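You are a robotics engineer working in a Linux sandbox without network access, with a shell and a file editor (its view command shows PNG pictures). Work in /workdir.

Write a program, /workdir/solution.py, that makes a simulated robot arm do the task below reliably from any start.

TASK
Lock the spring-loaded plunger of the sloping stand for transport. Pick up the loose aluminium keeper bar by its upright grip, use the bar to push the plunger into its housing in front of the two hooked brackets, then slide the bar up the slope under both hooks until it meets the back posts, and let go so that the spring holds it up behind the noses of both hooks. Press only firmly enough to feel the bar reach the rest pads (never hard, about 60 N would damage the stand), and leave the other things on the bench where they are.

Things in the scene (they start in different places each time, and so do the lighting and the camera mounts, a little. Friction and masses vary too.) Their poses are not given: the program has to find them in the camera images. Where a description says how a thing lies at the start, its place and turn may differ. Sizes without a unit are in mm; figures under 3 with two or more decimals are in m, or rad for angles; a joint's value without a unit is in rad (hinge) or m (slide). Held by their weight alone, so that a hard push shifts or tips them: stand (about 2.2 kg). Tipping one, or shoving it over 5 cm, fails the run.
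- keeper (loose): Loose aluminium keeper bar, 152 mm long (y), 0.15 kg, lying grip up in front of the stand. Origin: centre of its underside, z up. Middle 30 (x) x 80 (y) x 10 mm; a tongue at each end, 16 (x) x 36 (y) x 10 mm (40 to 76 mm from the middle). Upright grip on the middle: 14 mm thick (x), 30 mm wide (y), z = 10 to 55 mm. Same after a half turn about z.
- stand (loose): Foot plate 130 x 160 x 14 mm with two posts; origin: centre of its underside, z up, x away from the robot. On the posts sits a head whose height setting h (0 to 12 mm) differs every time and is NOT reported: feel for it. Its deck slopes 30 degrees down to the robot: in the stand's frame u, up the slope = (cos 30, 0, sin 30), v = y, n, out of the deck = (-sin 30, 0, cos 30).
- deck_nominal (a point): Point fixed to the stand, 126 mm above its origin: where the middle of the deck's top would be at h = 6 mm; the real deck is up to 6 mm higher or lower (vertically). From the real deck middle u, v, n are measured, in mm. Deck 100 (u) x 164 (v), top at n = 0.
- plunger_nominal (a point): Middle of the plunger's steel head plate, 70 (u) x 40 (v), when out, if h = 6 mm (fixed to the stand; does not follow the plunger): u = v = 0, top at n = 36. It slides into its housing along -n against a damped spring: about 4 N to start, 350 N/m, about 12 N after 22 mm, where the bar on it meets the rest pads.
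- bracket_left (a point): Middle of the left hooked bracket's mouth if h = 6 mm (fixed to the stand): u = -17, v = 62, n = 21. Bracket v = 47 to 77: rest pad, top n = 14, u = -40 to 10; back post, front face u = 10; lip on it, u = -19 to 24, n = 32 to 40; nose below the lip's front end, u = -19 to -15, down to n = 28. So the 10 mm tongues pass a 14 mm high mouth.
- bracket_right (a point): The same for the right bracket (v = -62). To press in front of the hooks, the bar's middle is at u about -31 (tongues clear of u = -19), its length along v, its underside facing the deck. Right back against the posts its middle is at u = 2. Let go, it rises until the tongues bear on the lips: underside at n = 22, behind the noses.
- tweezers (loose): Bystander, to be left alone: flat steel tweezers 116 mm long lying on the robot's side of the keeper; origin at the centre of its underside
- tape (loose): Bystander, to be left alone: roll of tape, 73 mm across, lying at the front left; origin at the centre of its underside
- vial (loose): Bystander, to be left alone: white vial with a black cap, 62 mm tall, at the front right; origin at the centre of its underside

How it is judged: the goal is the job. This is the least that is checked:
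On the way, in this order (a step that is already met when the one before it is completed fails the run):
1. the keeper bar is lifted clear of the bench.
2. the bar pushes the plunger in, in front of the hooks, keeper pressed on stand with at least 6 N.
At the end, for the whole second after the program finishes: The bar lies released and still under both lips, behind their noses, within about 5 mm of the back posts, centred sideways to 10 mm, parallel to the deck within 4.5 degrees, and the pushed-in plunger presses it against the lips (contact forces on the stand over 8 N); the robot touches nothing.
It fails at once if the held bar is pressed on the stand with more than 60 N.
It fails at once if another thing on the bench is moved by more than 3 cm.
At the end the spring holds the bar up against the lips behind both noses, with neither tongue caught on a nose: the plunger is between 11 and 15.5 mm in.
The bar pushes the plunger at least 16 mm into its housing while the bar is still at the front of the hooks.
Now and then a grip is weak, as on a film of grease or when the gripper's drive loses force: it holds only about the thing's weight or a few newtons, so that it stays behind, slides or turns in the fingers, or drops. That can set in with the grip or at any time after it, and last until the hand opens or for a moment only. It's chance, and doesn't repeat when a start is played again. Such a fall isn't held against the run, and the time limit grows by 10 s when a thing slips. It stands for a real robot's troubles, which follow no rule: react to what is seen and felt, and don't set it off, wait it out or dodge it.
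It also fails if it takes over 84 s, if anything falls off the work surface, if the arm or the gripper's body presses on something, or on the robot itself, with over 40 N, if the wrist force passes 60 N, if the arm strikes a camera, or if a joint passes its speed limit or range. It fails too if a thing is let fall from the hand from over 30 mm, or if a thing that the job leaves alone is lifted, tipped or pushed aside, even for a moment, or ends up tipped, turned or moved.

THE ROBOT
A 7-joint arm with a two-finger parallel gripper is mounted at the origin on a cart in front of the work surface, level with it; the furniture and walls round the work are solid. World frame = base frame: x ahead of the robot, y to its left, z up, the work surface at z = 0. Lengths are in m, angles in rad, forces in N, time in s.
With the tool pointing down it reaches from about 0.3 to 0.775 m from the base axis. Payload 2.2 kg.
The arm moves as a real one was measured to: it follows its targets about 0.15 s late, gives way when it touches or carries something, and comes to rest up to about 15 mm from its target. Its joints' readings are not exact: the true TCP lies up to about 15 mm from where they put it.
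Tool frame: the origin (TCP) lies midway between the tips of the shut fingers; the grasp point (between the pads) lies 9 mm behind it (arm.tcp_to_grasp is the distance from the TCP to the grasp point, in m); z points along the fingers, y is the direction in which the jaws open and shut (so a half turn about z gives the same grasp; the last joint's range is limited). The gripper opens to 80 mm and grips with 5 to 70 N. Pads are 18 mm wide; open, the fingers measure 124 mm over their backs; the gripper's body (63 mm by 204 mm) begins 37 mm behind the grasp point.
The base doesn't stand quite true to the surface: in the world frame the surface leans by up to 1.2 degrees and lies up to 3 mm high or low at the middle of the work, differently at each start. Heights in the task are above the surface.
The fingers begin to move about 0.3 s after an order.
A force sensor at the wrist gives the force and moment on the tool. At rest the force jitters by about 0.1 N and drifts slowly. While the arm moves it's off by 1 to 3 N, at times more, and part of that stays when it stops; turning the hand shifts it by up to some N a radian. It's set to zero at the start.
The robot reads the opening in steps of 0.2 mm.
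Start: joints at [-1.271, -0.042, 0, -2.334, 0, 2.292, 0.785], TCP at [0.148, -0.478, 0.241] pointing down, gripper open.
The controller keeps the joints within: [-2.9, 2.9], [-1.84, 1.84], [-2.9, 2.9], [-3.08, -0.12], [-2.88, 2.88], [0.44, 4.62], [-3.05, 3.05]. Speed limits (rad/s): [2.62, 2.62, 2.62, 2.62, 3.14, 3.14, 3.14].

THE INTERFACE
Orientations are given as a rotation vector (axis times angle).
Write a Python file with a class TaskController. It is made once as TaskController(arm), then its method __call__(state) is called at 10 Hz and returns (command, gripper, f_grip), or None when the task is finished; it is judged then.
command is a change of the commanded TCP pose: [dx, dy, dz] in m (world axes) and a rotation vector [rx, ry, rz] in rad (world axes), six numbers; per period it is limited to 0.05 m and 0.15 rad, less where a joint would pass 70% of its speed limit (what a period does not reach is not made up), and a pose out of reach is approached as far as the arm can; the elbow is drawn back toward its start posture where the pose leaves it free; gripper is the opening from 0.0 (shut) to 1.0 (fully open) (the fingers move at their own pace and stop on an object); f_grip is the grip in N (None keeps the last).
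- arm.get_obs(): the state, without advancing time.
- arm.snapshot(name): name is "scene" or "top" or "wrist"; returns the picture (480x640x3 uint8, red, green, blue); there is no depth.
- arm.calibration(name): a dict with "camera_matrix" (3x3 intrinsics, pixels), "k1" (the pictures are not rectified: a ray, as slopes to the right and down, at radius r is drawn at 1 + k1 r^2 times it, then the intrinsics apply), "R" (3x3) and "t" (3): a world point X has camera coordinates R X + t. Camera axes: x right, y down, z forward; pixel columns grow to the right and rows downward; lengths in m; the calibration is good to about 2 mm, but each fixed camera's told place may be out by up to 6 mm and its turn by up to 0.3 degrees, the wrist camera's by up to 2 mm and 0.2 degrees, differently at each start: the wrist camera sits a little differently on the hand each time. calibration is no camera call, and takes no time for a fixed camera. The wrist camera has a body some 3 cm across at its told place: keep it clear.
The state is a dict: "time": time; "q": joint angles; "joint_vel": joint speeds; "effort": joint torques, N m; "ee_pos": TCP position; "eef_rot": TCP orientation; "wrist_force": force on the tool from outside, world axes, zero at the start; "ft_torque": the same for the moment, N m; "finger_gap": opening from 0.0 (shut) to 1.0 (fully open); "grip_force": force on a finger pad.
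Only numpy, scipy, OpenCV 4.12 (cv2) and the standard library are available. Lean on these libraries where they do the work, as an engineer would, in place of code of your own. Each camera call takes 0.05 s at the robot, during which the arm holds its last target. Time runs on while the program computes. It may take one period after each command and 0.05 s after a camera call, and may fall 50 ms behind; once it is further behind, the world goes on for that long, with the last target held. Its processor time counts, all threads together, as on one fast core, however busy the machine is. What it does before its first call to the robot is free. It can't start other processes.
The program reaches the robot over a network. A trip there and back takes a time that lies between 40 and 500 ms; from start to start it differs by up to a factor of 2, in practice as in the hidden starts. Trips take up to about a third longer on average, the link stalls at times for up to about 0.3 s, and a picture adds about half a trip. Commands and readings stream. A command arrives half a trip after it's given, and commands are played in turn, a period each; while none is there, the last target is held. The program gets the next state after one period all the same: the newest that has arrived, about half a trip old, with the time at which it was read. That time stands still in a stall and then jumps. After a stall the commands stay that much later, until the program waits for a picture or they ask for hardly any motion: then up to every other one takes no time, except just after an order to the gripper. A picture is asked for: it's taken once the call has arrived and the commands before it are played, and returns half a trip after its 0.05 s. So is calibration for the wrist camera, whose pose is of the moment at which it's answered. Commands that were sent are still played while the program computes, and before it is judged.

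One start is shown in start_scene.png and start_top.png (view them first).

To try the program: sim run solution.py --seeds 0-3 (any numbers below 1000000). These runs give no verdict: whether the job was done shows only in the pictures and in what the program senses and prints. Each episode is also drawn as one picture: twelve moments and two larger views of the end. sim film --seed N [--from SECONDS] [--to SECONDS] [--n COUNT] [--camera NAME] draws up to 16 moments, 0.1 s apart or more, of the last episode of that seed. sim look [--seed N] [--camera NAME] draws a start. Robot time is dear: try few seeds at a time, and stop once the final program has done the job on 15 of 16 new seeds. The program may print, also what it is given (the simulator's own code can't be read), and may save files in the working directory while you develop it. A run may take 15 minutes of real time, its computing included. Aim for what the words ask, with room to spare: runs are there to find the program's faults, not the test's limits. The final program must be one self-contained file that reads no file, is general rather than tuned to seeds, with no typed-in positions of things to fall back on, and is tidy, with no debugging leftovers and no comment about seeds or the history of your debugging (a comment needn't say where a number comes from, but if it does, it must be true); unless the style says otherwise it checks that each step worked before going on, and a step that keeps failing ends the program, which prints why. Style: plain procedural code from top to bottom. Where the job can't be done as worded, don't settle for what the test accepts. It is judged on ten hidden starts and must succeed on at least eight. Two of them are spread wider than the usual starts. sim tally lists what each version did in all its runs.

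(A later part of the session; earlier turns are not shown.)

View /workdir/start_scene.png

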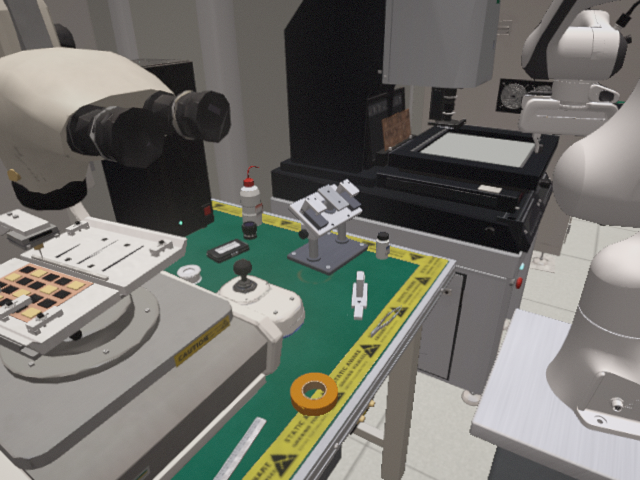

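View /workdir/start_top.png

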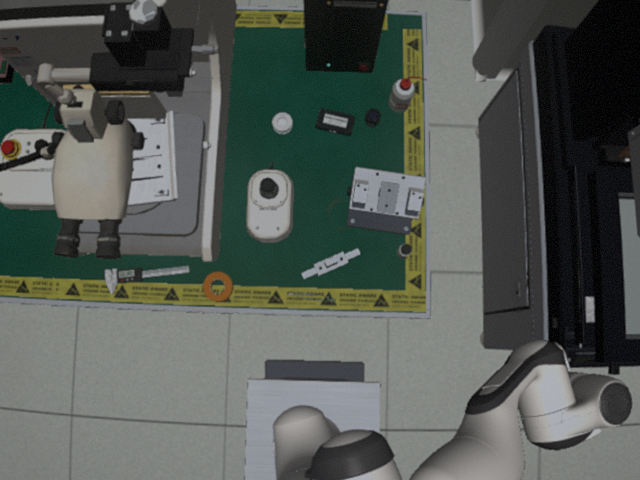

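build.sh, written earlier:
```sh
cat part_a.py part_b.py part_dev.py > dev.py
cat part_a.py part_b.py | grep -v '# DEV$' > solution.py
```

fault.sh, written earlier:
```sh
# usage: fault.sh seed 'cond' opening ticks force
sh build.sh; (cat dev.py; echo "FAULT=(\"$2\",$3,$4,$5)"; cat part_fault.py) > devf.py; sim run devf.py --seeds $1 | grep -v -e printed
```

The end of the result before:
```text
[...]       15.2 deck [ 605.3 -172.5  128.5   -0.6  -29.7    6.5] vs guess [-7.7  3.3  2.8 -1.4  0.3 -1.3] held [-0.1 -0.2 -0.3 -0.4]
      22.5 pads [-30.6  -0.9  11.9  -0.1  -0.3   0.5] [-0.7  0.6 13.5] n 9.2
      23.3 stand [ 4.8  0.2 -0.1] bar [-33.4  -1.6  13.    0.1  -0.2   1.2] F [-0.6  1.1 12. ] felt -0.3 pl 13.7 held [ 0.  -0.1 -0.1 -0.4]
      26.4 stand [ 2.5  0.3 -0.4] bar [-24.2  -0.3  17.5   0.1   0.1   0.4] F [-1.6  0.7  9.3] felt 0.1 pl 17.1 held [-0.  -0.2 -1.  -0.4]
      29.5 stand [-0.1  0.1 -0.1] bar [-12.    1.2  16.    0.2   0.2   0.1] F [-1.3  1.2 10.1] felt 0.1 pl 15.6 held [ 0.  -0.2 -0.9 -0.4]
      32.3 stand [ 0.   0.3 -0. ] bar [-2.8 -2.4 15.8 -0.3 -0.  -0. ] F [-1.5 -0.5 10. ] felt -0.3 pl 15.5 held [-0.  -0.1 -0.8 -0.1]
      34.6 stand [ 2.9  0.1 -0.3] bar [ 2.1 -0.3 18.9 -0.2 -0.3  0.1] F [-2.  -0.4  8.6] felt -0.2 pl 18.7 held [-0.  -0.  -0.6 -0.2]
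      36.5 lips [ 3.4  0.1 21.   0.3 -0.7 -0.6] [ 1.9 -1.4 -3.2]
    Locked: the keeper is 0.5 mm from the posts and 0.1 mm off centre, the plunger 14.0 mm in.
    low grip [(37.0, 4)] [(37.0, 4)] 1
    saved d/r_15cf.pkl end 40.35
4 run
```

```bash
cd /workdir && sh build.sh; wc solution.py; sed -n 1,420p solution.py
```

```bash
cd /workdir && sed -n 421,1200p solution.py | head -c 29000
```

```bash
cd /workdir && sim tally; cat fault.sh build.sh part_dev.py
```

```text
 1038  6686 49567 solution.py
"""Lock the stand's plunger for transport with the keeper bar.

The job is written top to bottom in lock_plunger(), at the end of the file.  Whatever moves the robot is a
generator that yields one command per control period.  Poses are 4x4 matrices, in metres and radians.
"""
from contextlib import suppress
from itertools import product
from types import SimpleNamespace

import cv2
import numpy as np
from scipy.ndimage import gaussian_filter1d
from scipy.optimize import least_squares
from scipy.spatial import KDTree
from scipy.spatial.transform import Rotation

MM = 1e-3
DEG = np.pi / 180


class StepFailed(Exception):
    """A step did not work; the message says why."""


class KeeperLost(StepFailed):
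    """The fingers have shut on nothing."""


# ---------------------------------------------------------------- geometry

def pose(xyz=(0, 0, 0), rotvec=(0, 0, 0)):
    T = np.eye(4)
    T[:3, :3] = Rotation.from_rotvec(rotvec).as_matrix()
    T[:3, 3] = xyz
    return T


def inv(T):
    return np.linalg.inv(T)


def apply(T, points):
    return np.asarray(points) @ T[:3, :3].T + T[:3, 3]


def difference(A, B):
    """Shift and turn, in world axes, that take pose B to pose A."""
    return np.r_[A[:3, 3] - B[:3, 3], Rotation.from_matrix(A[:3, :3] @ B[:3, :3].T).as_rotvec()]


def displaced(T, step):
    """Pose T shifted and turned, in world axes, by the six numbers of step."""
    moved = pose(T[:3, 3] + step[:3], step[3:])
    moved[:3, :3] = moved[:3, :3] @ T[:3, :3]
    return moved


def heading(T):
    return np.arctan2(T[1, 0], T[0, 0])


def box(x, y, z):
    """The eight corners of a box whose extents are given in mm."""
    return np.array(list(product(x, y, z)), float) * MM


# The keeper in its own frame.  The screws' places, here and below, were measured in wrist pictures.
KEEPER_BOXES = [box((-15, 15), (-40, 40), (0, 10)), box((-8, 8), (-76, 76), (0, 10)),
                box((-7, 7), (-15, 15), (0, 55))]
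KEEPER_SCREW, SCREW_RADIUS = np.array([0, 28, 10]) * MM, 4 * MM
GRIP_EDGE = np.array([0, 15, 54.5]) * MM
EDGE_ROUNDING = 1 * MM
ON_SIDE = pose((0, 0, 16.5 * MM), (0, 100 * DEG, 0))     # fallen over, with the grip pointing along x

# The stand's head in the deck frame (u, v, n).
SLOPE = pose(rotvec=(0, -30 * DEG, 0))
DECK_IN_STAND = pose((0, 0, 126 * MM)) @ SLOPE
DECK_BOX = box((-50, 50), (-82, 82), (-10, 0))
PAD_BOXES = [box((-40, 10), v, (0, 14)) for v in ((47, 77), (-77, -47))]
LIP_BOXES = [box((-19, 24), v, (32, 40)) for v in ((47, 77), (-77, -47))]
PLUNGER_BOX = box((-35, 35), (-20, 20), (30, 36))
FIXED_SCREWS = np.array([(43, 30, 0), (43, -30, 0), (-43, 30, 0), (-43, -30, 0),
                         (20, 70, 40), (13, 54, 40), (20, -54, 40), (13, -70, 40)]) * MM
PLUNGER_SCREWS = np.array([(18, 0, 36), (-18, 0, 36)]) * MM

# Rough looks for template matching: (box, grey level), drawn in this order.
MAT_GREY = 30
KEEPER_LOOK = [(b, 170) for b in KEEPER_BOXES]
FALLEN_LOOK = [(apply(ON_SIDE, b), 170) for b in KEEPER_BOXES]
STAND_LOOK = [(box((-65, 65), (-80, 80), (0, 14)), 55)] + [
    (apply(DECK_IN_STAND, b), grey) for b, grey in
    [(DECK_BOX, 160), *[(b, 55) for b in PAD_BOXES], (PLUNGER_BOX, 130), *[(b, 160) for b in LIP_BOXES]]]


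# ---------------------------------------------------------------- vision

LAST_CLEAR_ROW = 445        # of the wrist picture; the gripper's body fills its bottom


def world_to_camera(calibration):
    T = np.eye(4)
    T[:3, :3], T[:3, 3] = calibration["R"], calibration["t"]
    return T


def make_view(picture, calibration, to_camera=None):
    """An undistorted picture with its camera.  Its weakest colour channel shows metal bright, the bench dark."""
    K = np.asarray(calibration["camera_matrix"], float)
    picture = np.float32(cv2.undistort(picture, K, np.array([calibration["k1"], 0, 0, 0])))
    if to_camera is None:
        to_camera = world_to_camera(calibration)
    return SimpleNamespace(K=K, to_camera=to_camera, white=picture.min(axis=2), bright=picture.max(axis=2),
                           mat=picture[..., 1] > 1.25 * picture[..., 0] + 5)


def project(view, points):
    rays = apply(view.to_camera, points) @ view.K.T
    return rays[..., :2] / rays[..., 2:]


def hit_plane(view, pixels, frame, height):
    """Where the rays of the pixels meet the plane z = height of a frame, in that frame."""
    camera = inv(view.to_camera @ frame)
    pixels = np.atleast_2d(pixels)
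    rays = np.c_[pixels, np.ones(len(pixels))] @ np.linalg.inv(view.K).T @ camera[:3, :3].T
    return camera[:3, 3] + rays * (height - camera[2, 3]) / rays[:, 2:]


def disc(diameter):
    return cv2.getStructuringElement(cv2.MORPH_ELLIPSE, (diameter, diameter))


def without_floor(view):
    """The view with all that lies outside the bench's coloured mat and border blanked."""
    coloured = cv2.morphologyEx(np.uint8(view.mat | (view.bright > 1.7 * view.white + 20)), cv2.MORPH_OPEN, disc(3))
    coloured = cv2.morphologyEx(coloured, cv2.MORPH_CLOSE, disc(9))
    edge = max(cv2.findContours(coloured, cv2.RETR_EXTERNAL, cv2.CHAIN_APPROX_SIMPLE)[0], key=cv2.contourArea)
    bench = cv2.fillConvexPoly(np.zeros_like(coloured), cv2.convexHull(edge), 1)
    return SimpleNamespace(**{**vars(view), "white": np.where(bench, view.white, np.float32(MAT_GREY))})


def without_broad_things(view):
    """The view with all that is much broader than the keeper dimmed."""
    return SimpleNamespace(**{**vars(view), "white": cv2.morphologyEx(view.white, cv2.MORPH_TOPHAT, disc(23))})


def match_look(view, look, centre, radius, yaws):
    """The best upright pose of a thing within radius of centre, by template matching, and its score."""
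    cell = 2.5 * MM
    half = int(np.abs(np.vstack([b for b, _ in look])[:, :2]).max() / cell) + 16
    size = int(radius / cell) + half
    height = np.mean([b[:, 2].mean() for b, _ in look])
    # The picture is warped to a map of the level plane through the thing's middle.
    grid = pose(np.add(centre, (-size * cell, -size * cell, height)))
    homography = view.K @ (view.to_camera @ grid)[:3, [0, 1, 3]] @ np.diag([cell, cell, 1])
    plan = cv2.warpPerspective(view.white, homography, (2 * size + 1,) * 2, borderValue=MAT_GREY,
                               flags=cv2.INTER_LINEAR | cv2.WARP_INVERSE_MAP)
    plan += np.float32(np.indices(plan.shape).sum(axis=0) % 2)      # a blank stretch would have no score
    best_score, best_pose = -1, None
    for yaw in yaws:
        T = pose(centre, (0, 0, yaw))
        template = np.full((2 * half + 1,) * 2, MAT_GREY, np.uint8)
        for corners, grey in look:
            cells = hit_plane(view, project(view, apply(T, corners)), grid, 0)[:, :2] / cell - (size - half)
            cv2.fillConvexPoly(template, cv2.convexHull(np.int32(cells * 16)), grey, cv2.LINE_AA, shift=4)
        mask = cv2.dilate(np.uint8(template > MAT_GREY), disc(15))
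        scores = cv2.matchTemplate(plan, np.float32(template), cv2.TM_CCOEFF_NORMED, mask=np.float32(mask))
        _, score, _, peak = cv2.minMaxLoc(scores)
        if score > best_score:
            T[:2, 3] += (np.array(peak) - (size - half)) * cell
            best_score, best_pose = score, T
    return best_pose, best_score


def find_roughly(view, looks, centre, radius, yaws, name):
    """Which of a thing's looks matches best, and at what pose."""
    found = []
    for look in looks:
        T, _ = match_look(view, look, centre, radius, yaws)
        found.append(match_look(view, look, T[:3, 3], 25 * MM, heading(T) + np.arange(-6, 7, 2) * DEG))
    best = np.argmax([score for _, score in found])
    if found[best][1] < 0.55:
        raise StepFailed(f"the {name} is not to be seen")
    return looks[best], found[best][0]


def find_screws(view):
    """The round black spots on light metal, as rows of (column, row, radius), to a fraction of a pixel."""
    ground = cv2.morphologyEx(view.bright, cv2.MORPH_CLOSE, np.ones((35, 35)))
    darkest = cv2.erode(view.bright, np.ones((7, 7)))
    dark = np.uint8((view.bright < (ground + darkest) / 2) & (darkest < 0.65 * ground) & (ground > 55))
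    spots = []
    for contour in cv2.findContours(dark, cv2.RETR_LIST, cv2.CHAIN_APPROX_NONE)[0]:
        if not 14 <= len(contour) <= 110:
            continue
        centre, axes, _ = cv2.fitEllipse(contour)
        if min(axes) < 0.55 * max(axes) or cv2.contourArea(contour) < 0.93 * np.pi / 4 * np.prod(axes):
            continue
        reach = int(max(axes) / 2) + 6
        corner = np.round(centre).astype(int) - reach
        patch = cv2.getRectSubPix(view.bright, (2 * reach + 1,) * 2, tuple(map(float, corner + reach)))
        spot = np.zeros(patch.shape, np.uint8)
        cv2.drawContours(spot, [contour - corner], 0, 1, cv2.FILLED)
        core, spot = cv2.erode(spot, None), cv2.dilate(spot, None)
        ring = cv2.dilate(spot, None) > spot
        if not core.any():
            continue
        black, metal = np.median(patch[core > 0]), np.median(patch[ring])
        if black < 0.65 * metal and np.percentile(patch[ring], 10) > 0.7 * metal:
            m = cv2.moments((metal - patch) / (metal - black) * spot)
            spots.append([*(corner + np.array([m["m10"], m["m01"]]) / m["m00"]), np.sqrt(m["m00"] / np.pi)])
    return np.reshape(spots, (-1, 3))


def nearest(pixels, spots):
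    """For each pixel the centre of the nearest spot and the distance to it."""
    if len(spots) == 0:
        return pixels, np.full(len(pixels), np.inf)
    distances = np.linalg.norm(pixels[:, None] - spots[None, :, :2], axis=2)
    return spots[distances.argmin(axis=1), :2], distances.min(axis=1)


def fit_pose(guess, misfit, spread):
    """The pose that makes misfit(pose), in pixels, small; spread is the doubt about guess, in its own axes."""
    spread = np.asarray(spread)

    def changed(x):
        return guess @ pose(x[:3] * spread[:3], x[3:] * spread[3:])

    fit = least_squares(lambda x: np.r_[misfit(changed(x)), 0.3 * x], np.zeros(6), loss="soft_l1", f_scale=0.5,
                        ftol=1e-5, max_nfev=25)
    return changed(fit.x)


def find_deck(view, guess, screws, tries, spread, enough):
    """The deck's pose from the screws on the stand's head.

    Matching starts from the guess, raised and turned by each of tries and shifted over the bench to put one
    screw on one spot.  spread is the doubt about the guess in the stand's axes.
    """
    spots, screws = find_screws(view), apply(SLOPE, screws)
    level, starts = guess @ inv(SLOPE), []
    for (rise, turn), anchor, spot in product(tries, screws[4:], spots[:, :2]):
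        T = level @ pose((0, 0, rise), (0, 0, turn))
        shift = hit_plane(view, spot, T, anchor[2])[0] - anchor
        if np.linalg.norm(shift) < 50 * MM:
            T = T @ pose(shift)
            starts.append((np.minimum(nearest(project(view, apply(T, screws)), spots)[1], 14).sum(), T))
    for _, T in sorted(starts, key=lambda start: start[0])[:4]:
        for gate in (14, 6, 2):
            seen, distances = nearest(project(view, apply(T, screws)), spots)
            used = distances < gate
            T = fit_pose(level, lambda L: (project(view, apply(L, screws[used])) - seen[used]).ravel(), spread)
        if np.sum(nearest(project(view, apply(T, screws)), spots)[1] < 0.8) >= enough:
            return T @ SLOPE
    raise StepFailed("the screws on the stand's head were not recognised")


def keeper_outline(view, keeper):
    """Points on the keeper's outline, in its frame, and the outline's outward normals in the picture."""
    cores = [b - np.sign(b - b.mean(axis=0)) * EDGE_ROUNDING for b in KEEPER_BOXES]
    pixels = [np.float32(project(view, apply(keeper, b))) for b in cores]
    hulls = [cv2.convexHull(p, returnPoints=False).ravel() for p in pixels]
    points, normals = [], []
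    for k, (corners, hull) in enumerate(zip(cores, hulls)):
        others = [pixels[j][hulls[j]] for j in range(len(cores)) if j != k]
        for a, b in zip(hull, np.roll(hull, -1)):
            along = pixels[k][b] - pixels[k][a]
            length = np.linalg.norm(along)
            for s in np.arange(3, length - 3, 4) / length:
                pixel = tuple(map(float, pixels[k][a] + s * along))
                if all(cv2.pointPolygonTest(other, pixel, True) < -6 for other in others):
                    points.append(corners[a] + s * (corners[b] - corners[a]))
                    normals.append(np.array([along[1], -along[0]]) / length)
    return np.reshape(points, (-1, 3)), np.reshape(normals, (-1, 2))


def fit_keeper(view, guess, spread, hidden=None):
    """The keeper's pose from its outline on the bench, and the share of the outline that was found in place.

    hidden(points) tells which points of the outline the hand covers.
    """
    keeper = guess
    for reach in (14, 6, 3):
        points, normals = keeper_outline(view, keeper)
        if hidden is not None:
            points, normals = points[~hidden(points)], normals[~hidden(points)]
        if len(points) < 20:
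            return guess, 0.0

        def outline(T):
            depths = apply(view.to_camera @ T, points)[:, 2:]
            return project(view, apply(T, points)) + normals * EDGE_ROUNDING * view.K[0, 0] / depths

        steps = np.arange(-reach - 1, reach + 1.1, 0.5)
        start = outline(keeper)
        lines = np.float32(start[:, None] + steps[None, :, None] * normals[:, None])
        profiles = cv2.remap(view.white, lines, None, cv2.INTER_LINEAR, borderMode=cv2.BORDER_REPLICATE)
        falls = -np.gradient(np.log(profiles + 60), axis=1)
        window = np.clip(falls[:, 2:-2].argmax(axis=1)[:, None] + np.arange(5), 0, len(steps) - 1)
        weights = np.maximum(np.take_along_axis(falls, window, axis=1), 1e-6)
        edges = start + normals * np.average(steps[window], weights=weights, axis=1)[:, None]
        clear = weights.sum(axis=1) > 0.15

        def misfit(T):
            return np.sum((outline(T) - edges) * normals, axis=1)[clear]

        keeper = fit_pose(guess, misfit, spread)
    return keeper, np.sum(np.abs(misfit(keeper)) < 1) / len(points)


def fit_held_keeper(view, guess):
    """The held keeper's pose from the place and size of its near screw and from its grip's top edge.

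    Unlike its outline, these show against any background.
    """
    rim = KEEPER_SCREW + SCREW_RADIUS * np.array([(np.cos(a), np.sin(a), 0) for a in np.arange(4) * np.pi / 2])

    def screw(T):
        a, b, c, d = project(view, apply(T, rim))
        return np.r_[(a + b + c + d) / 4, np.sqrt(abs(np.linalg.det([a - c, b - d]))) / 2]

    def screw_misfit(T):
        return (screw(T) - spot) * (2, 2, 10)

    spots = find_screws(view)
    distances = np.linalg.norm((spots - screw(guess)) * (2, 1, 12), axis=1)
    if not np.any(distances < 70):
        raise StepFailed("the keeper is no longer to be seen in the fingers")
    spot = spots[distances.argmin()]
    keeper = fit_pose(guess, screw_misfit, [1 * MM, 10 * MM, 10 * MM, 0.1 * DEG, 0.1 * DEG, 0.1 * DEG])
    # Below the screw, the grip's shaded end face turns into its lit top.  Where that edge is hidden or faint,
    # the keeper's roll is left as guessed.
    column, row = np.int32(project(view, apply(keeper, GRIP_EDGE)))
    if row > LAST_CLEAR_ROW - 10:
        return keeper
    rows = np.arange(row - 45, min(row + 45, LAST_CLEAR_ROW))
    profile = view.white[rows, column - 12:column + 13].mean(axis=1)
    rises = gaussian_filter1d(np.log(profile + 1), 1.5, order=1)
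    strong = (rises > rises.max() / 2) & (np.abs(rows - rows[rises.argmax()]) < 6)
    if rises[strong].sum() < 0.1:
        return keeper
    edge = np.average(rows[strong], weights=(rises * profile)[strong])
    return fit_pose(guess, lambda T: np.r_[screw_misfit(T), 0.5 * (project(view, apply(T, GRIP_EDGE))[1] - edge)],
                    [1 * MM, 10 * MM, 10 * MM, 10 * DEG, 0.1 * DEG, 0.1 * DEG])


def find_plunger(view, deck):
    """The height n of the plunger's head, from whichever of its screws shows; None if neither does."""
    spots, heights = find_screws(view), np.arange(10, 38, 0.1) * MM
    for u, v, _ in PLUNGER_SCREWS:
        distances = nearest(project(view, apply(deck, [(u, v, n) for n in heights])), spots)[1]
        if distances.min() < 1.5:
            return heights[distances.argmin()]
    return None


def find_obstacles(view, stand):
    """Points on what the hand could strike: the stand, the vial by its black cap, and knobs with their housings."""
    head = np.array(list(product(range(-50, 51, 10), range(-90, 91, 10), (-10, 0)))) * MM
    foot = np.array(list(product(range(-65, 66, 10), range(-80, 81, 10), [14]))) * MM
    points = [apply(stand @ DECK_IN_STAND, head), apply(stand, foot)]

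    ground = cv2.morphologyEx(view.bright, cv2.MORPH_CLOSE, np.ones((27, 27)))
    black = np.uint8((view.bright - view.white < 16) & (view.bright < 0.7 * ground))
    _, _, stats, centres = cv2.connectedComponentsWithStats(cv2.morphologyEx(black, cv2.MORPH_OPEN, disc(7)))
    solids = cv2.morphologyEx(np.uint8(~view.mat), cv2.MORPH_OPEN, disc(23))
    rims = np.vstack(cv2.findContours(solids, cv2.RETR_LIST, cv2.CHAIN_APPROX_NONE)[0])[::2, 0]
    rims = hit_plane(view, rims, np.eye(4), 0)
    rims = rims[np.abs(apply(inv(stand), rims)[:, :2]).max(axis=1) > 0.1]
    circle = np.array([(np.cos(a), np.sin(a), 0) for a in np.arange(12) * np.pi / 6])
    for centre, area in zip(centres, stats[:, cv2.CC_STAT_AREA]):
        is_knob = area > 180
        radius, heights = (20 * MM, (60 * MM, 90 * MM, 120 * MM)) if is_knob else (15 * MM, (40 * MM, 62 * MM))
        middle = hit_plane(view, centre, np.eye(4), heights[1])[0]
        x, y, _ = apply(inv(stand), middle)
        if area > 500 or np.hypot(x, y) > 0.45 or abs(x) < 90 * MM and abs(y) < 95 * MM:
            continue
        points += [(*middle[:2], z) + radius * circle for z in heights]
        if is_knob:
            housing = rims[np.linalg.norm(rims[:, :2] - middle[:2], axis=1) < 0.14]
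            points += [housing + (0, 0, z) for z in (25 * MM, 45 * MM)]
    return np.vstack(points)


def find_clutter(view, keeper):
    """Points of the bench that are not bare mat, leaving out the keeper."""
    clutter = cv2.morphologyEx(np.uint8(~view.mat), cv2.MORPH_OPEN, disc(5))
    clutter[view.white > np.median(view.white[view.mat]) + 25] = 1
    outline = project(view, apply(keeper, box((-22, 22), (-84, 84), (0, 55))))
    cv2.fillConvexPoly(clutter, cv2.convexHull(np.int32(outline)), 0)
    points = hit_plane(view, np.argwhere(clutter)[:, ::-1], np.eye(4), 0)
    return points[np.linalg.norm(points - keeper[:3, 3], axis=1) < 0.55]


# ---------------------------------------------------------------- motion

PERIOD = 0.1
FULL_OPENING = 80 * MM
GRIP_FORCE = 70
SENSOR_IN_HAND = np.array([0, 0, -170 * MM])     # the point about which the wrist's moments are read
ALL_AXES = np.eye(6)


def connect(arm):
    """What the program knows of the robot, and what it asks of it."""
    asked = arm.get_obs()["time"]
    calibration = arm.calibration("wrist")
    state = arm.get_obs()
    hand = pose(state["ee_pos"], state["eef_rot"])
    robot = SimpleNamespace(arm=arm, calibration=calibration, hand_to_camera=world_to_camera(calibration) @ hand,
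                            lag=0.3 + 1.2 * np.clip(state["time"] - asked, 0.1, 0.5),
                            goal=hand, sent=hand, past_goals=[hand], bias=np.zeros(6), push=np.zeros(6),
                            opening=FULL_OPENING, holding=False, wrench_zero=np.zeros(6))
    read(robot, state)
    return robot


def read(robot, state):
    robot.hand = pose(state["ee_pos"], state["eef_rot"])
```

```text
    robot.wrench = np.r_[state["wrist_force"], state["ft_torque"]] - robot.wrench_zero
    robot.gap = state["finger_gap"] * FULL_OPENING
    robot.weak_grip = state["grip_force"] < GRIP_FORCE / 3
    if robot.holding and robot.gap < 8 * MM:
        robot.holding = False
        raise KeeperLost("the keeper slipped out of the fingers")


def zero_wrench(robot):
    robot.wrench_zero = robot.wrench_zero + robot.wrench
    robot.wrench = np.zeros(6)


def axes(frame, *weights):
    """A steering matrix that weights the shifts along and the turns about a frame's axes."""
    to_world = np.kron(np.eye(2), frame[:3, :3])
    return to_world @ np.diag(weights) @ to_world.T


def tick(robot, steer=None, excused=0):
    """One control period.  The arm is soft and its joints stick, so it is sent to goal + push + bias.

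    The bias integrates the tracking error, less what is excused, along the axes that the matrix steer picks.
    """
    robot.past_goals = (robot.past_goals + [robot.goal])[-round(robot.lag / PERIOD):]
    if steer is not None:
        error = difference(robot.past_goals[0], robot.hand) - excused
        limit = np.repeat([20 * MM, 5 * DEG], 3)
        robot.bias = np.clip(robot.bias + 0.65 * PERIOD / robot.lag * steer @ error, -limit, limit)
    step = difference(displaced(robot.goal, robot.push + robot.bias), robot.sent)
    step /= max(1, np.linalg.norm(step[:3]) / 0.045, np.linalg.norm(step[3:]) / 0.14)
    robot.sent = displaced(robot.sent, step)
    read(robot, (yield step, robot.opening / FULL_OPENING, GRIP_FORCE))


def wait(robot, seconds, steer=None):
    for _ in range(round(seconds / PERIOD)):
        yield from tick(robot, steer)


def wrist_angle(hand):
    """The hand's heading, between -120 and 240 degrees: the last joint cannot turn it across that cut."""
    return (heading(hand) + 120 * DEG) % (2 * np.pi) - 120 * DEG


def move_until_touch(robot, goal, speed, force, steer=None):
    """Straight to the goal with a soft start and stop; stops early and returns True on meeting a force."""
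    start = robot.goal
    turn = np.array([0, 0, 0, 0, 0, wrist_angle(goal) - wrist_angle(start)])
    rest = difference(goal, displaced(start, turn))
    tilt = np.linalg.norm(rest[3:])
    seconds = max(np.linalg.norm(rest[:3]) / speed, abs(turn[5]) / 0.95 + tilt / 0.5, tilt / 0.3, 0.5)
    for s in np.linspace(0, 1, round(seconds / PERIOD) + 1)[1:]:
        s = s * s * (3 - 2 * s)
        robot.goal = displaced(displaced(start, s * turn), s * rest)
        yield from tick(robot, steer)
        if np.linalg.norm(robot.wrench[:3]) > force:
            robot.goal = robot.hand
            return True
    return False


def move(robot, goal, speed=0.25, force=18, steer=None):
    if (yield from move_until_touch(robot, goal, speed, force, steer)):
        raise StepFailed("the hand met something on its way")


def rise(robot, height, speed=0.15):
    """Straight up, if need be, until the fingertips are at a height."""
    if height > robot.goal[2, 3]:
        robot.bias[:3] = 0      # what made up for friction on the way down would now push the hand outwards
        yield from move(robot, pose((0, 0, height - robot.goal[2, 3])) @ robot.goal, speed, force=30)


def settle(robot, tolerance):
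    """Correct the hand's pose for a while, until it is within tolerance (six numbers, in the hand's axes)."""
    to_hand = np.kron(np.eye(2), robot.goal[:3, :3].T)
    yield from wait(robot, robot.lag)
    for _ in range(20):
        if np.all(np.abs(to_hand @ difference(robot.goal, robot.hand)) < tolerance):
            break
        yield from tick(robot, ALL_AXES)


def set_fingers(robot, opening):
    """Order an opening and wait for the fingers to come to rest."""
    robot.opening, robot.holding = opening, False
    yield from wait(robot, robot.lag + 0.2)
    for _ in range(20):
        gap = robot.gap
        yield from wait(robot, 0.3)
        if abs(robot.gap - gap) < 0.5 * MM:
            break


def close_on(robot, width):
    yield from set_fingers(robot, 0)
    if abs(robot.gap - width) > 2.5 * MM:
        raise StepFailed(f"the fingers closed to {robot.gap / MM:.0f} mm where the grip has {width / MM:.0f} mm")
    robot.holding = True


def catch_up(robot):
    """With the arm at rest and free: the controller drops what a joint is too slow for, so send that again."""
    behind = difference(robot.sent, robot.hand)
    if np.linalg.norm(behind[:3]) > 16 * MM or np.linalg.norm(behind[3:]) > 5 * DEG:
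        robot.sent = robot.hand
        yield from wait(robot, robot.lag + 0.3)


def look_from_wrist(robot, pause):
    """A wrist picture, after a pause for the arm to come to rest."""
    yield from wait(robot, pause)
    picture = robot.arm.snapshot("wrist")
    read(robot, robot.arm.get_obs())
    robot.past_goals = [robot.goal]
    return make_view(picture, robot.calibration, robot.hand_to_camera @ inv(robot.hand))


# ---------------------------------------------------------------- at the bench

# The jaws close across the grip's thickness; the hand's x axis, and with it the camera, lies along the keeper's y.
HAND_ON_KEEPER = pose(rotvec=np.pi * np.array([1, 1, 0]) / np.sqrt(2))
GRASP_HEIGHT = 27 * MM      # of the fingertips: it keeps the gripper's body above the vial
CARRY_HEIGHT = 0.21
WORK_AREA = (0.55, 0, 0), 0.25      # middle and half size of the square ahead that the arm reaches
GRIP_THICKNESS, GRIP_WIDTH = 14 * MM, 30 * MM


def survey(robot):
    """What the top camera shows: rough poses of the stand and the keeper, obstacles and clutter."""
    view = make_view(robot.arm.snapshot("top"), robot.arm.calibration("top"))
    bench = without_floor(view)
    _, stand = find_roughly(bench, [STAND_LOOK], *WORK_AREA, np.arange(-48, 49, 8) * DEG, "stand")
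    _, keeper = find_roughly(without_broad_things(bench), [KEEPER_LOOK], *WORK_AREA, np.arange(0, 180, 7.5) * DEG,
                             "keeper")
    return SimpleNamespace(stand=stand, keeper=keeper, obstacles=find_obstacles(view, stand),
                           clutter=find_clutter(view, keeper))


def shift_bench(bench, shift):
    """Move what the top camera showed to where the arm's own readings put it."""
    bench.stand = pose(shift) @ bench.stand
    bench.obstacles, bench.clutter = bench.obstacles + shift, bench.clutter + shift


def clearance(hand, opening, bench):
    """The least distances to the obstacles from the fingertips, the fingers, the body, the wrist and the camera."""
    jaw = opening / MM / 2
    # The parts' middles and half sizes.
    parts = np.array([[(0, 0, -11), (10, jaw + 13, 11)], [(0, 0, -34), (12, jaw + 22, 12)],
                      [(0, 0, -88), (30, 102, 42)], [(0, 0, -190), (50, 50, 60)], [(75, 0, -92), (16, 16, 16)]]) * MM
    outside = np.abs(apply(inv(hand), bench.obstacles)[:, None] - parts[:, 0]) - parts[:, 1]
    return np.min(np.linalg.norm(np.maximum(outside, 0), axis=2) + np.minimum(outside.max(axis=2), 0), axis=0)


def above(keeper, height):
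    """The hand's pose with its fingertips at a height over the keeper's underside."""
    return keeper @ pose((0, 0, height)) @ HAND_ON_KEEPER


def swing(hand):
    """How far the hand is turned from the middle of the headings that it works at."""
    return abs(wrist_angle(hand) - 50 * DEG)


def plan_grasp(bench):
    """How to take the keeper with the hand clear of its neighbours.

    The hand may stand off to one side; the closing jaws then draw the keeper over.  Where that is not enough,
    it takes the grip across its width, which is only good for moving the keeper to a better place.
    """
    plans = []
    for flip, crosswise, shift in product((0, np.pi), (False, True), np.arange(-21, 22, 7) * MM):
        keeper = bench.keeper @ pose(rotvec=(0, 0, flip))
        offset = pose(rotvec=(0, 0, crosswise * np.pi / 2)) @ pose((shift, 0, 0))
        width = GRIP_WIDTH if crosswise else GRIP_THICKNESS
        opening = width + 22 * MM + 2 * abs(shift)
        hand = above(keeper @ offset, GRASP_HEIGHT)
        lack = np.maximum(0, np.array([5, 5, 10, 10, 10]) * MM - clearance(hand, opening, bench)).sum()
        cost = (5 * lack + abs(shift)) / MM + 35 * crosswise
        if swing(hand) < 130 * DEG and opening < FULL_OPENING + 1 * MM:
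            plans.append(SimpleNamespace(cost=cost + swing(hand), keeper=keeper, offset=offset, crosswise=crosswise,
                                         width=width, opening=opening))
    return min(plans, key=lambda plan: plan.cost)


def find_free_place(bench, hand, turns):
    """A place on bare mat where the hand, posed as given in the place's frame, can leave the keeper and take it anew.

    turns are the keeper's allowed headings, counted from the direction away from the robot.
    """
    middles = apply(bench.stand, np.array(list(product(range(-260, -59, 20), range(-240, 241, 20), [0]))) * MM)
    places = np.array([pose(middle, (0, 0, np.arctan2(middle[1], middle[0]) + turn))
                       for middle in middles for turn in turns])
    bar = np.array([(0, y, 0, 1) for y in np.linspace(-70, 70, 8) * MM])
    rooms = KDTree(bench.clutter).query((places @ bar.T).transpose(0, 2, 1)[..., :3])[0].min(axis=1)

    def merit(k):
        gaps = [clearance(T, 55 * MM, bench).min() for T in (places[k] @ hand, above(places[k], GRASP_HEIGHT))]
        return min(rooms[k], 45 * MM) + 2 * min(*gaps, 18 * MM) - 3 * MM * swing(places[k] @ hand)

    candidates = [k for k in np.argsort(-rooms) if swing(places[k] @ hand) < 140 * DEG]
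    return places[max(candidates[:150], key=merit)]


def locate_keeper(robot, plan):
    """Look closely at the standing keeper; returns its pose as the arm's own readings put it."""
    rough, robot.opening = plan.keeper, FULL_OPENING
    yield from move(robot, above(rough @ plan.offset, 145 * MM))
    view = yield from look_from_wrist(robot, pause=0.7)
    yield from catch_up(robot)
    _, guess = find_roughly(view, [KEEPER_LOOK], rough[:3, 3], 50 * MM, heading(rough) + np.arange(-16, 17, 8) * DEG,
                            "keeper")
    keeper, share = fit_keeper(view, guess, [10 * MM] * 3 + [1 * DEG, 0.1 * DEG, 4 * DEG])
    if share < 0.5 or keeper[2, 2] < np.cos(8 * DEG):
        raise StepFailed("the keeper is not standing grip up where it was expected")
    return keeper


def grasp(robot, keeper, plan):
    """Come down over the grip and close the fingers on it."""
    robot.opening = plan.opening
    zero_wrench(robot)
    level = axes(keeper, 1, 1, 0, 1, 1, 1)
    yield from move(robot, above(keeper @ plan.offset, 75 * MM), speed=0.07, force=8, steer=level)
    yield from move(robot, above(keeper @ plan.offset, GRASP_HEIGHT), speed=0.035, force=7, steer=level)
    yield from settle(robot, [2 * MM, 3 * MM, 2 * MM, 1.5 * DEG, 1 * DEG, 2 * DEG])
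    yield from close_on(robot, plan.width)


def raise_clear(robot, bench):
    """Raise the keeper a little.  If it is caught under a neighbour's rim, draw it away and try again."""
    for _ in range(3):
        low = robot.goal
        yield from rise(robot, low[2, 3] + 25 * MM, speed=0.04)
        yield from wait(robot, robot.lag)
        if robot.wrench[2] > -6:
            return
        print("The keeper is caught under something; drawing it away.")
        offsets = low[:3, 3] - bench.obstacles
        distances = np.linalg.norm(offsets, axis=1)
        away = offsets[distances < distances.min() + 0.1].mean(axis=0) * (1, 1, 0)
        yield from move(robot, low, speed=0.04, force=30)
        yield from move(robot, pose(18 * MM * away / np.linalg.norm(away)) @ low, speed=0.03, force=30)
    raise StepFailed("the keeper cannot be lifted")


def lift(robot, bench, keeper):
    """Raise the keeper a little and see that it came along; returns its pose in the hand."""
    # The jaws centre and square the grip; its height, its place along the bar and its roll stay as they were.
    _, along, height, roll, _, _ = difference(inv(keeper) @ robot.hand, HAND_ON_KEEPER)
    held = inv(pose((0, along, height), (roll, 0, 0)) @ HAND_ON_KEEPER)
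    yield from raise_clear(robot, bench)
    view = yield from look_from_wrist(robot, pause=0.1)
    expected = robot.hand @ held
    seen = fit_held_keeper(view, expected)
    exact, share = fit_keeper(view, seen, [2 * MM, 2 * MM, 2 * MM, 0.5 * DEG, 0.3 * DEG, 0.5 * DEG],
                              hidden=lambda points: points[:, 1] < 22 * MM)
    if share > 0.8:
        seen = exact
    _, along, up, roll, _, _ = difference(inv(expected) @ seen, np.eye(4))
    if robot.weak_grip or abs(along) > 8 * MM or abs(up) > 6 * MM or abs(roll) > 5 * DEG:
        raise StepFailed("the grip was too weak to lift the keeper")
    return inv(robot.hand) @ seen


def put_down(robot, hand):
    """Lower the keeper until it is felt to stand on the bench, with the hand at about the given pose."""
    if np.linalg.norm(robot.goal[:2, 3] - hand[:2, 3]) > 15 * MM:
        yield from rise(robot, CARRY_HEIGHT)
        yield from move(robot, pose((0, 0, CARRY_HEIGHT - hand[2, 3])) @ hand, speed=0.12)
    if robot.goal[2, 3] > hand[2, 3] + 30 * MM:
        yield from move(robot, pose((0, 0, 25 * MM)) @ hand, speed=0.12)
        yield from wait(robot, robot.lag)
    zero_wrench(robot)
    yield from move_until_touch(robot, pose((0, 0, -10 * MM)) @ hand, speed=0.025, force=4)


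def let_go(robot, opening):
    yield from set_fingers(robot, opening)
    yield from rise(robot, 0.11)


def move_to_free_place(robot, bench, plan):
    """Carry the keeper, held across its grip's width, to where there is room for the proper grasp."""
    hand = above(pose(rotvec=(0, 0, np.pi / 2)), GRASP_HEIGHT)
    place = find_free_place(bench, hand, turns=np.arange(8) * np.pi / 4)
    yield from raise_clear(robot, bench)
    yield from put_down(robot, place @ hand)
    yield from let_go(robot, plan.opening)
    bench.keeper = place


def search_bench(robot, bench):
    """Look over the bench for a keeper that fell; returns its look and its rough pose."""
    robot.opening = FULL_OPENING
    yield from rise(robot, CARRY_HEIGHT)
    middle = apply(bench.stand, (-0.13, 0, 0))
    yield from move(robot, above(pose(middle + (0, 20 * MM, 0)), 0.3))
    view = yield from look_from_wrist(robot, pause=0.6)
    return find_roughly(view, [KEEPER_LOOK, FALLEN_LOOK], middle, 0.22, np.arange(0, 360, 10) * DEG, "fallen keeper")


def pinch(place, lean, flip):
    """The hand's pose across the width of a fallen keeper's grip, leaning towards the grip's free end."""
    pads = pose((28 * MM + 24 * MM * np.sin(lean), 0, 12 * MM), (0, lean, 0))
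    return place @ pads @ pose((0, 0, -8 * MM), (0, 0, flip)) @ pose(rotvec=(np.pi, 0, 0))


def stand_keeper_up(robot, bench):
    """Take the keeper that lies on its side to a free place, and turn it far enough to drop on its underside."""
    rough, opening = bench.keeper, 54 * MM
    flip = 0 if -20 * DEG < heading(rough) < 170 * DEG else np.pi      # keeps the last joint within its range
    gaps = {lean: clearance(pinch(rough, lean, flip), opening, bench).min() for lean in (20 * DEG, 10 * DEG, 0)}
    lean = max(gaps, key=lambda lean: min(gaps[lean], 8 * MM))
    if gaps[lean] < -3 * MM:
        raise StepFailed("the keeper has fallen where the hand cannot reach it")
    yield from move(robot, pose((0, 0, 150 * MM)) @ pinch(rough, 0, flip))
    view = yield from look_from_wrist(robot, pause=0.6)
    _, guess = find_roughly(view, [FALLEN_LOOK], rough[:3, 3], 40 * MM, [heading(rough)], "fallen keeper")
    keeper, share = fit_keeper(view, guess @ ON_SIDE, [10 * MM] * 3 + [4 * DEG, 0.1 * DEG, 0.3 * DEG])
    if share < 0.6:
        raise StepFailed("the fallen keeper is not lying flat on its side")
    lying = keeper @ inv(ON_SIDE)
    hand = pinch(lying, lean, flip)
    robot.opening = opening
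    yield from move(robot, pose((0, 0, 35 * MM)) @ hand, speed=0.1)
    yield from wait(robot, robot.lag + 0.2)
    yield from catch_up(robot)
    zero_wrench(robot)
    yield from move_until_touch(robot, pose((0, 0, -10 * MM)) @ hand, speed=0.025, force=3.5,
                                steer=axes(lying, 1, 1, 0, 1, 1, 1))
    yield from close_on(robot, GRIP_WIDTH)

    # Leaning by less than 45 degrees, the keeper rights itself when it is let go.
    tip = 37 * DEG - lean / 4
    tipped = pose((0, 0, 15 * MM * np.sin(tip)), (0, tip, 0)) @ inv(keeper) @ hand
    bench.keeper = find_free_place(bench, tipped, turns=[0])
    # The hand turns only while it points down: leaning sideways would swing the whole arm round.
    over_place = pose((0, 0, 0.17)) @ pinch(bench.keeper, 0, flip)
    yield from rise(robot, 45 * MM)
    yield from move(robot, pose((0, 0, 0.17)) @ pinch(lying, 0, flip), speed=0.15)
    yield from move(robot, over_place, speed=0.15)
    yield from move(robot, pose((0, 0, 20 * MM)) @ bench.keeper @ tipped, speed=0.12)
    yield from wait(robot, robot.lag + 0.2)
    yield from catch_up(robot)
    yield from put_down(robot, bench.keeper @ tipped)
    yield from let_go(robot, 60 * MM)
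    yield from move(robot, over_place)


# ---------------------------------------------------------------- at the stand

VIEW_PLACE = np.array([-60, -30, 90]) * MM      # (u, v, n) from where the held keeper hides few of the stand's screws
# Where the keeper's middle presses, meets the noses, has passed them, and meets the posts.
PRESS_U, NOSE_U, CLEAR_U, POSTS_U = -32.5 * MM, -27 * MM, -7 * MM, 2 * MM
# Where its underside meets the plunger, rests when locked, slides, and meets the rest pads.
PLUNGER_N, LIPS_N, GLIDE_N, PADS_N = 36 * MM, 22 * MM, 16 * MM, 14 * MM
SLIDE_STEPS = np.array([-23, -13, -3.5, 3.5]) * MM
WEAVE = 4 * MM
PADS_FORCE = 13.3       # more than the spring alone ever gives
# How the arm gives way, in the deck's axes, per newton with which it presses on the deck.
GIVE = np.array([0.2 * MM, 0, 0.95 * MM, 0, -0.06 * DEG, 0])


def check_held(robot, view, held):
    """The keeper's pose in the hand, measured anew if it has slipped, and whether it has."""
    seen = inv(robot.hand) @ fit_held_keeper(view, robot.hand @ held)
    change = difference(inv(held) @ seen, np.eye(4))
    slipped = np.any(np.abs(change[:4]) > [1 * MM, 1.8 * MM, 2.2 * MM, 1.5 * DEG])
    if slipped:
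        print(f"The keeper has slipped {np.linalg.norm(change[:3]) / MM:.0f} mm in the fingers.")
    return seen if slipped else held @ pose((change[0], 0, 0)), slipped


def carry_to_stand(robot, deck, held):
    """Bring the keeper over the stand; returns the deck's pose by the arm's readings, and the keeper's in the hand."""
    hover = deck @ pose(VIEW_PLACE) @ inv(held)
    yield from rise(robot, hover[2, 3] + 10 * MM, speed=0.12)
    if robot.weak_grip:
        yield from wait(robot, 0.3)
        if robot.weak_grip:
            raise StepFailed("the grip has gone weak")
    yield from move(robot, hover, speed=0.12)
    view = yield from look_from_wrist(robot, pause=0.7)
    held, _ = check_held(robot, view, held)
    yield from catch_up(robot)
    _, along, height, roll, _, _ = difference(inv(held), HAND_ON_KEEPER)
    if abs(along) > 12 * MM or height > 46 * MM or abs(roll) > 8 * DEG:
        raise StepFailed("the keeper has slipped too far in the fingers")
    found = find_deck(view, deck, np.vstack([FIXED_SCREWS, PLUNGER_SCREWS]), enough=5,
                      tries=list(product((-12 * MM, 0, 12 * MM), (-3 * DEG, 0, 3 * DEG))),
                      spread=[20 * MM] * 3 + [3 * DEG] * 3)
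    return found, held


def keeper_on_deck(robot, deck, held):
    """The keeper's place (u, v, n) by the arm's readings, and the force on it along these axes."""
    return (inv(deck) @ robot.hand @ held)[:3, 3], robot.wrench[:3] @ deck[:3, :3]


def give_way(deck, force):
    return np.kron(np.eye(2), deck[:3, :3]) @ GIVE * force


def aim(robot, deck, held, u, n, v=0):
    """Set the goal for the keeper, with the push that the plunger's spring takes at that height."""
    robot.goal = deck @ pose((u, v, n)) @ inv(held)
    robot.push = -give_way(deck, np.interp(n, [PADS_N, PLUNGER_N, PLUNGER_N + 3 * MM], [11.5, 4, 0]))


def glide(robot, deck, held, u, n):
    """Ease the keeper to the height n and up the slope to u, never pushing hard enough to tip the stand.

    Until it nears the posts it weaves from side to side.  That turns most of the friction sideways, where it
    does not add to the spring's shove on the stand.
    """
    start = keeper_on_deck(robot, deck, held)[0][0]
    weave = WEAVE * (start < CLEAR_U)
    steer = axes(deck, 1, 0.6 if weave else 1, 1, 1, 1, 1)
    count = 4 * max(2, round(abs(u - start) / (2.2 * MM)))
    for k in range(1, count + 1):
        aim(robot, deck, held, np.interp(k, [2, count], [start, u]), n, v=weave * np.sin(k * np.pi / 4))
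        yield from tick(robot, steer)
        place, force = keeper_on_deck(robot, deck, held)
        if force[0] < -6:
            aim(robot, deck, held, place[0], n)
            return
    yield from wait(robot, robot.lag, steer)


def press(robot, deck, held, u):
    """Push the plunger in until the rest pads are felt, then ease off them."""
    n = (inv(deck) @ robot.goal @ held)[2, 3]
    pushes = [robot.push] * round(robot.lag / PERIOD)
    enough = max(PADS_FORCE, keeper_on_deck(robot, deck, held)[1][2] + 1.5)
    for _ in range(150):
        place, force = keeper_on_deck(robot, deck, held)
        # Going on past the pads' height under the spring's whole force would only shove the stand.
        if force[2] > enough or force[2] > 10.5 and place[2] < PADS_N - 3 * MM:
            break
        about_to_hit_lips = 42 * MM < n < 46 * MM and place[0] > u + 3 * MM
        if not about_to_hit_lips and n > PADS_N - 35 * MM:
            n -= PERIOD * (13 * MM if n > 21 * MM else 6 * MM)
        aim(robot, deck, held, u, n)
        pushes = pushes[1:] + [robot.push]
        yield from tick(robot, ALL_AXES, excused=-pushes[0] - give_way(deck, force[2]))
    else:
        raise StepFailed("the rest pads were not felt")
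    aim(robot, deck, held, u, place[2] + 1.5 * MM)
    yield from tick(robot)


def take_stock(robot, deck, held):
    """Measure the stand, which slides easily, and the keeper that presses on its plunger.

    Returns the deck's pose, the keeper's pose in the hand, whether it slipped, and the plunger's height.
    """
    view = yield from look_from_wrist(robot, pause=0.3)
    deck = find_deck(view, deck, FIXED_SCREWS, enough=2, tries=[(0, 0)],
                     spread=[10 * MM, 10 * MM, 0.7 * MM, 0.2 * DEG, 0.2 * DEG, 2 * DEG])
    held, slipped = check_held(robot, view, held)
    plunger = find_plunger(view, deck)
    keeper = inv(deck) @ robot.hand @ held
    _, _, n, roll, _, _ = difference(keeper, np.eye(4))
    force = robot.wrench[:3]
    load, felt_roll = force @ deck[:3, 2], roll
    if load > 6 and abs(roll) < 1.5 * DEG:
        # A keeper that is not level bears on one side: about 50 mm off its middle for a degree.
        arm = apply(robot.hand, SENSOR_IN_HAND) - (robot.hand @ held)[:3, 3]
        lever = (robot.wrench[3:] + np.cross(arm, force)) @ deck[:3, 0] / load
        felt_roll = np.clip(-lever / (50 * MM), -1, 1) * DEG
    # The plunger's head shows the keeper's height more exactly than the fingers do.
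    rise_by = 0 if plunger is None else plunger + 0.2 * MM + 20 * MM * abs(roll) - n
    held = held @ pose((0, 0, rise_by * (abs(rise_by) < 3 * MM)), (0.4 * (felt_roll - roll), 0, 0))
    return deck, held, slipped, plunger


def push_plunger_in(robot, deck, held):
    """Press in front of the hooks, and see that the plunger is right in."""
    yield from move(robot, deck @ pose((PRESS_U, 0, 70 * MM)) @ inv(held), speed=0.04)
    yield from wait(robot, robot.lag)
    zero_wrench(robot)
    for _ in range(3):
        yield from press(robot, deck, held, PRESS_U)
        deck, held, _, plunger = yield from take_stock(robot, deck, held)
        (u, _, n), _ = keeper_on_deck(robot, deck, held)
        if (n if plunger is None else plunger) < PADS_N + 2 * MM:
            return deck, held
        print("The plunger is not right in; pressing again.")
        aim(robot, deck, held, PRESS_U, n + 5 * MM * (u > NOSE_U))
        yield from wait(robot, robot.lag)
    raise StepFailed("the plunger could not be pushed in")


def slide_under_hooks(robot, deck, held, first_deck):
    """Slide to the back posts in short steps, just off the rest pads, whose friction would drag the stand along."""
    slipped, target = False, None
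    for _ in range(12):
        (u, _, n), _ = keeper_on_deck(robot, deck, held)
        if target == SLIDE_STEPS[-1] and u > POSTS_U - 2 * MM:
            return deck, held
        if np.linalg.norm(deck[:3, 3] - first_deck[:3, 3]) > 32 * MM:
            raise StepFailed("the stand slides along with the keeper")
        if robot.weak_grip and inv(held)[2, 3] < 14 * MM:
            print("The grip is weak; gripping anew while the fingertips hold the keeper down.")
            yield from set_fingers(robot, 21 * MM)
            yield from close_on(robot, GRIP_THICKNESS)
        caught = target is not None and u < NOSE_U + 0.5 * MM
        too_high = u < CLEAR_U and n > GLIDE_N + (1 * MM if slipped else 2 * MM)
        if caught or too_high:
            print("The keeper does not pass under the noses; pressing again.")
            u, target = PRESS_U if u < NOSE_U + 1.5 * MM else u, None
            aim(robot, deck, held, u, n)
            yield from wait(robot, robot.lag)
            yield from press(robot, deck, held, u)
        else:
            target = next(step for step in SLIDE_STEPS if step > min(u + 4 * MM, POSTS_U))
            yield from glide(robot, deck, held, target, GLIDE_N + 1.5 * MM * (u > CLEAR_U))
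        deck, held, slipped, _ = yield from take_stock(robot, deck, held)
    raise StepFailed("the keeper does not reach the back posts")


def release(robot, deck, held):
    """Let the spring raise the keeper to the lips, open the fingers and draw back."""
    (_, _, n), _ = keeper_on_deck(robot, deck, held)
    bias = robot.bias
    for s in np.linspace(0, 1, 15):
        aim(robot, deck, held, POSTS_U, n + s * (LIPS_N + 3 * MM - n))
        robot.push *= 1 - s
        robot.bias = bias - s * axes(deck, 1, 0, 1, 0, 0, 0) @ bias
        yield from tick(robot)
    yield from wait(robot, robot.lag)
    yield from set_fingers(robot, 70 * MM)
    yield from move(robot, above(deck @ pose((POSTS_U - 5 * MM, 0, 0)), 105 * MM), speed=0.06)


def check_locked(robot, deck):
    """See that the keeper lies at the back posts and that the spring holds it against the lips."""
    yield from move(robot, above(deck @ pose((-10 * MM, -30 * MM, 0)), 125 * MM), speed=0.08)
    view = yield from look_from_wrist(robot, pause=0.6)
    deck = find_deck(view, deck, FIXED_SCREWS, enough=5, tries=[(0, 0)], spread=[10 * MM] * 3 + [2 * DEG] * 3)
    screw = KEEPER_SCREW + (POSTS_U, 0, LIPS_N)
    seen, _ = nearest(project(view, apply(deck, [screw])), find_screws(view))
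    u, v, _ = hit_plane(view, seen, deck, screw[2])[0] - screw
    plunger = find_plunger(view, deck)
    if abs(u) > 4 * MM or abs(v) > 8 * MM or plunger is None or abs(plunger - LIPS_N) > 1.2 * MM:
        raise StepFailed("the keeper does not lie locked behind both noses")
    print(f"Locked: the keeper is {abs(u) / MM:.1f} mm from the posts and {abs(v) / MM:.1f} mm off centre, "
          f"the plunger {(PLUNGER_N - plunger) / MM:.1f} mm in.")


# ---------------------------------------------------------------- the job

ATTEMPTS = 5


def recover(robot, bench, grasped_at, opening):
    """Get the keeper standing on the bench again, and its rough pose into bench.keeper."""
    robot.push = np.zeros(6)
    if robot.holding:
        with suppress(KeeperLost):
            yield from put_down(robot, grasped_at)
    if grasped_at is not None and robot.hand[2, 3] < grasped_at[2, 3] + 45 * MM:
        yield from let_go(robot, opening)
        return
    look, bench.keeper = yield from search_bench(robot, bench)
    if look is FALLEN_LOOK:
        yield from stand_keeper_up(robot, bench)


def lock_plunger(arm):
    robot = connect(arm)
    bench = survey(robot)
    for attempt in range(1, ATTEMPTS + 1):
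        plan = plan_grasp(bench)
        grasped_at = first_deck = None
        try:
            keeper = yield from locate_keeper(robot, plan)
            if attempt == 1:
                shift_bench(bench, keeper[:3, 3] - plan.keeper[:3, 3])
            yield from grasp(robot, keeper, plan)
            bench.keeper, grasped_at = keeper @ pose(plan.offset[:3, 3]), robot.goal
            if plan.crosswise:
                yield from move_to_free_place(robot, bench, plan)
                continue
            held = yield from lift(robot, bench, keeper)
            first_deck, held = yield from carry_to_stand(robot, bench.stand @ DECK_IN_STAND, held)
            deck, held = yield from push_plunger_in(robot, first_deck, held)
            deck, held = yield from slide_under_hooks(robot, deck, held, first_deck)
            break
```

```text
versions 1-7: 19 runs
version 8, dev.py: 1 runs, on seeds 8; peak wrist force 14 N, highest fall 0 mm, largest shift of a thing to be left alone 0 mm
version 9, devf.py: 1 runs, on seeds 7; peak wrist force 23 N, highest fall 113 mm, largest shift of a thing to be left alone 22 mm
version 10, devf.py: 1 runs, on seeds 7; peak wrist force 3 N, highest fall 113 mm, largest shift of a thing to be left alone 0 mm
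version 11, devf.py: 1 runs, on seeds 7; peak wrist force 2 N, highest fall 140 mm, largest shift of a thing to be left alone 0 mm
version 12, devf.py: 1 runs, on seeds 9; peak wrist force 17 N, highest fall 114 mm, largest shift of a thing to be left alone 0 mm
version 13, devf.py: 1 runs, on seeds 10; peak wrist force 11 N, highest fall 0 mm, largest shift of a thing to be left alone 0 mm
version 14, devf.py: 1 runs, on seeds 12; peak wrist force 14 N, highest fall 0 mm, largest shift of a thing to be left alone 0 mm
version 15, devf.py: 1 runs, on seeds 15; peak wrist force 16 N, highest fall 0 mm, largest shift of a thing to be left alone 0 mm
version 16, devf.py: 1 runs, on seeds 15; peak wrist force 12 N, highest fall 0 mm, largest shift of a thing to be left alone 0 mm
version 17, devf.py: 1 runs, on seeds 17; peak wrist force 2 N, highest fall 118 mm, largest shift of a thing to be left alone 0 mm
version 18, dev.py: 6 runs, on seeds 102,111,121,140,146,158; peak wrist force 44 N, highest fall 0 mm, largest shift of a thing to be left alone 0 mm
version 19, dev.py: 4 runs, on seeds 102,111,121,138; peak wrist force 18 N, highest fall 0 mm, largest shift of a thing to be left alone 0 mm
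The program as it stands hasn't run.
# usage: fault.sh seed 'cond' opening ticks force
sh build.sh; (cat dev.py; echo "FAULT=(\"$2\",$3,$4,$5)"; cat part_fault.py) > devf.py; sim run devf.py --seeds $1 | grep -v -e printed
cat part_a.py part_b.py part_dev.py > dev.py
cat part_a.py part_b.py | grep -v '# DEV$' > solution.py

import pickle, os, traceback
DEV = SimpleNamespace()
np.set_printoptions(precision=2, suppress=True, linewidth=200)
def show(T):
    return np.r_[T[:3, 3] / MM, Rotation.from_matrix(T[:3, :3]).as_euler('xyz', degrees=True)].round(1)
_TC = TaskController
class TaskController(_TC):
    def __call__(self, state):
        try:
            r = super().__call__(state)
        except Exception:
            print(traceback.format_exc()); r = None
        if r is None:
            rb = DEV.robot; name = f'd/r_{os.urandom(2).hex()}.pkl'
            g = [(round(l[0]['time'], 1), round(l[0]['grip_force'])) for a, l in zip(rb.log, rb.log[1:]) if 5 < l[0]['finger_gap'] * 80 < 16 and a[0]['finger_gap'] * 80 < 16 and l[0]['grip_force'] < 50]
            print('low grip', g[:3], g[-2:], len(g))
            pickle.dump((rb.log, rb.pics, rb.notes), open(name, 'wb')); print('saved', name, 'end', rb.time)
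        return r
```

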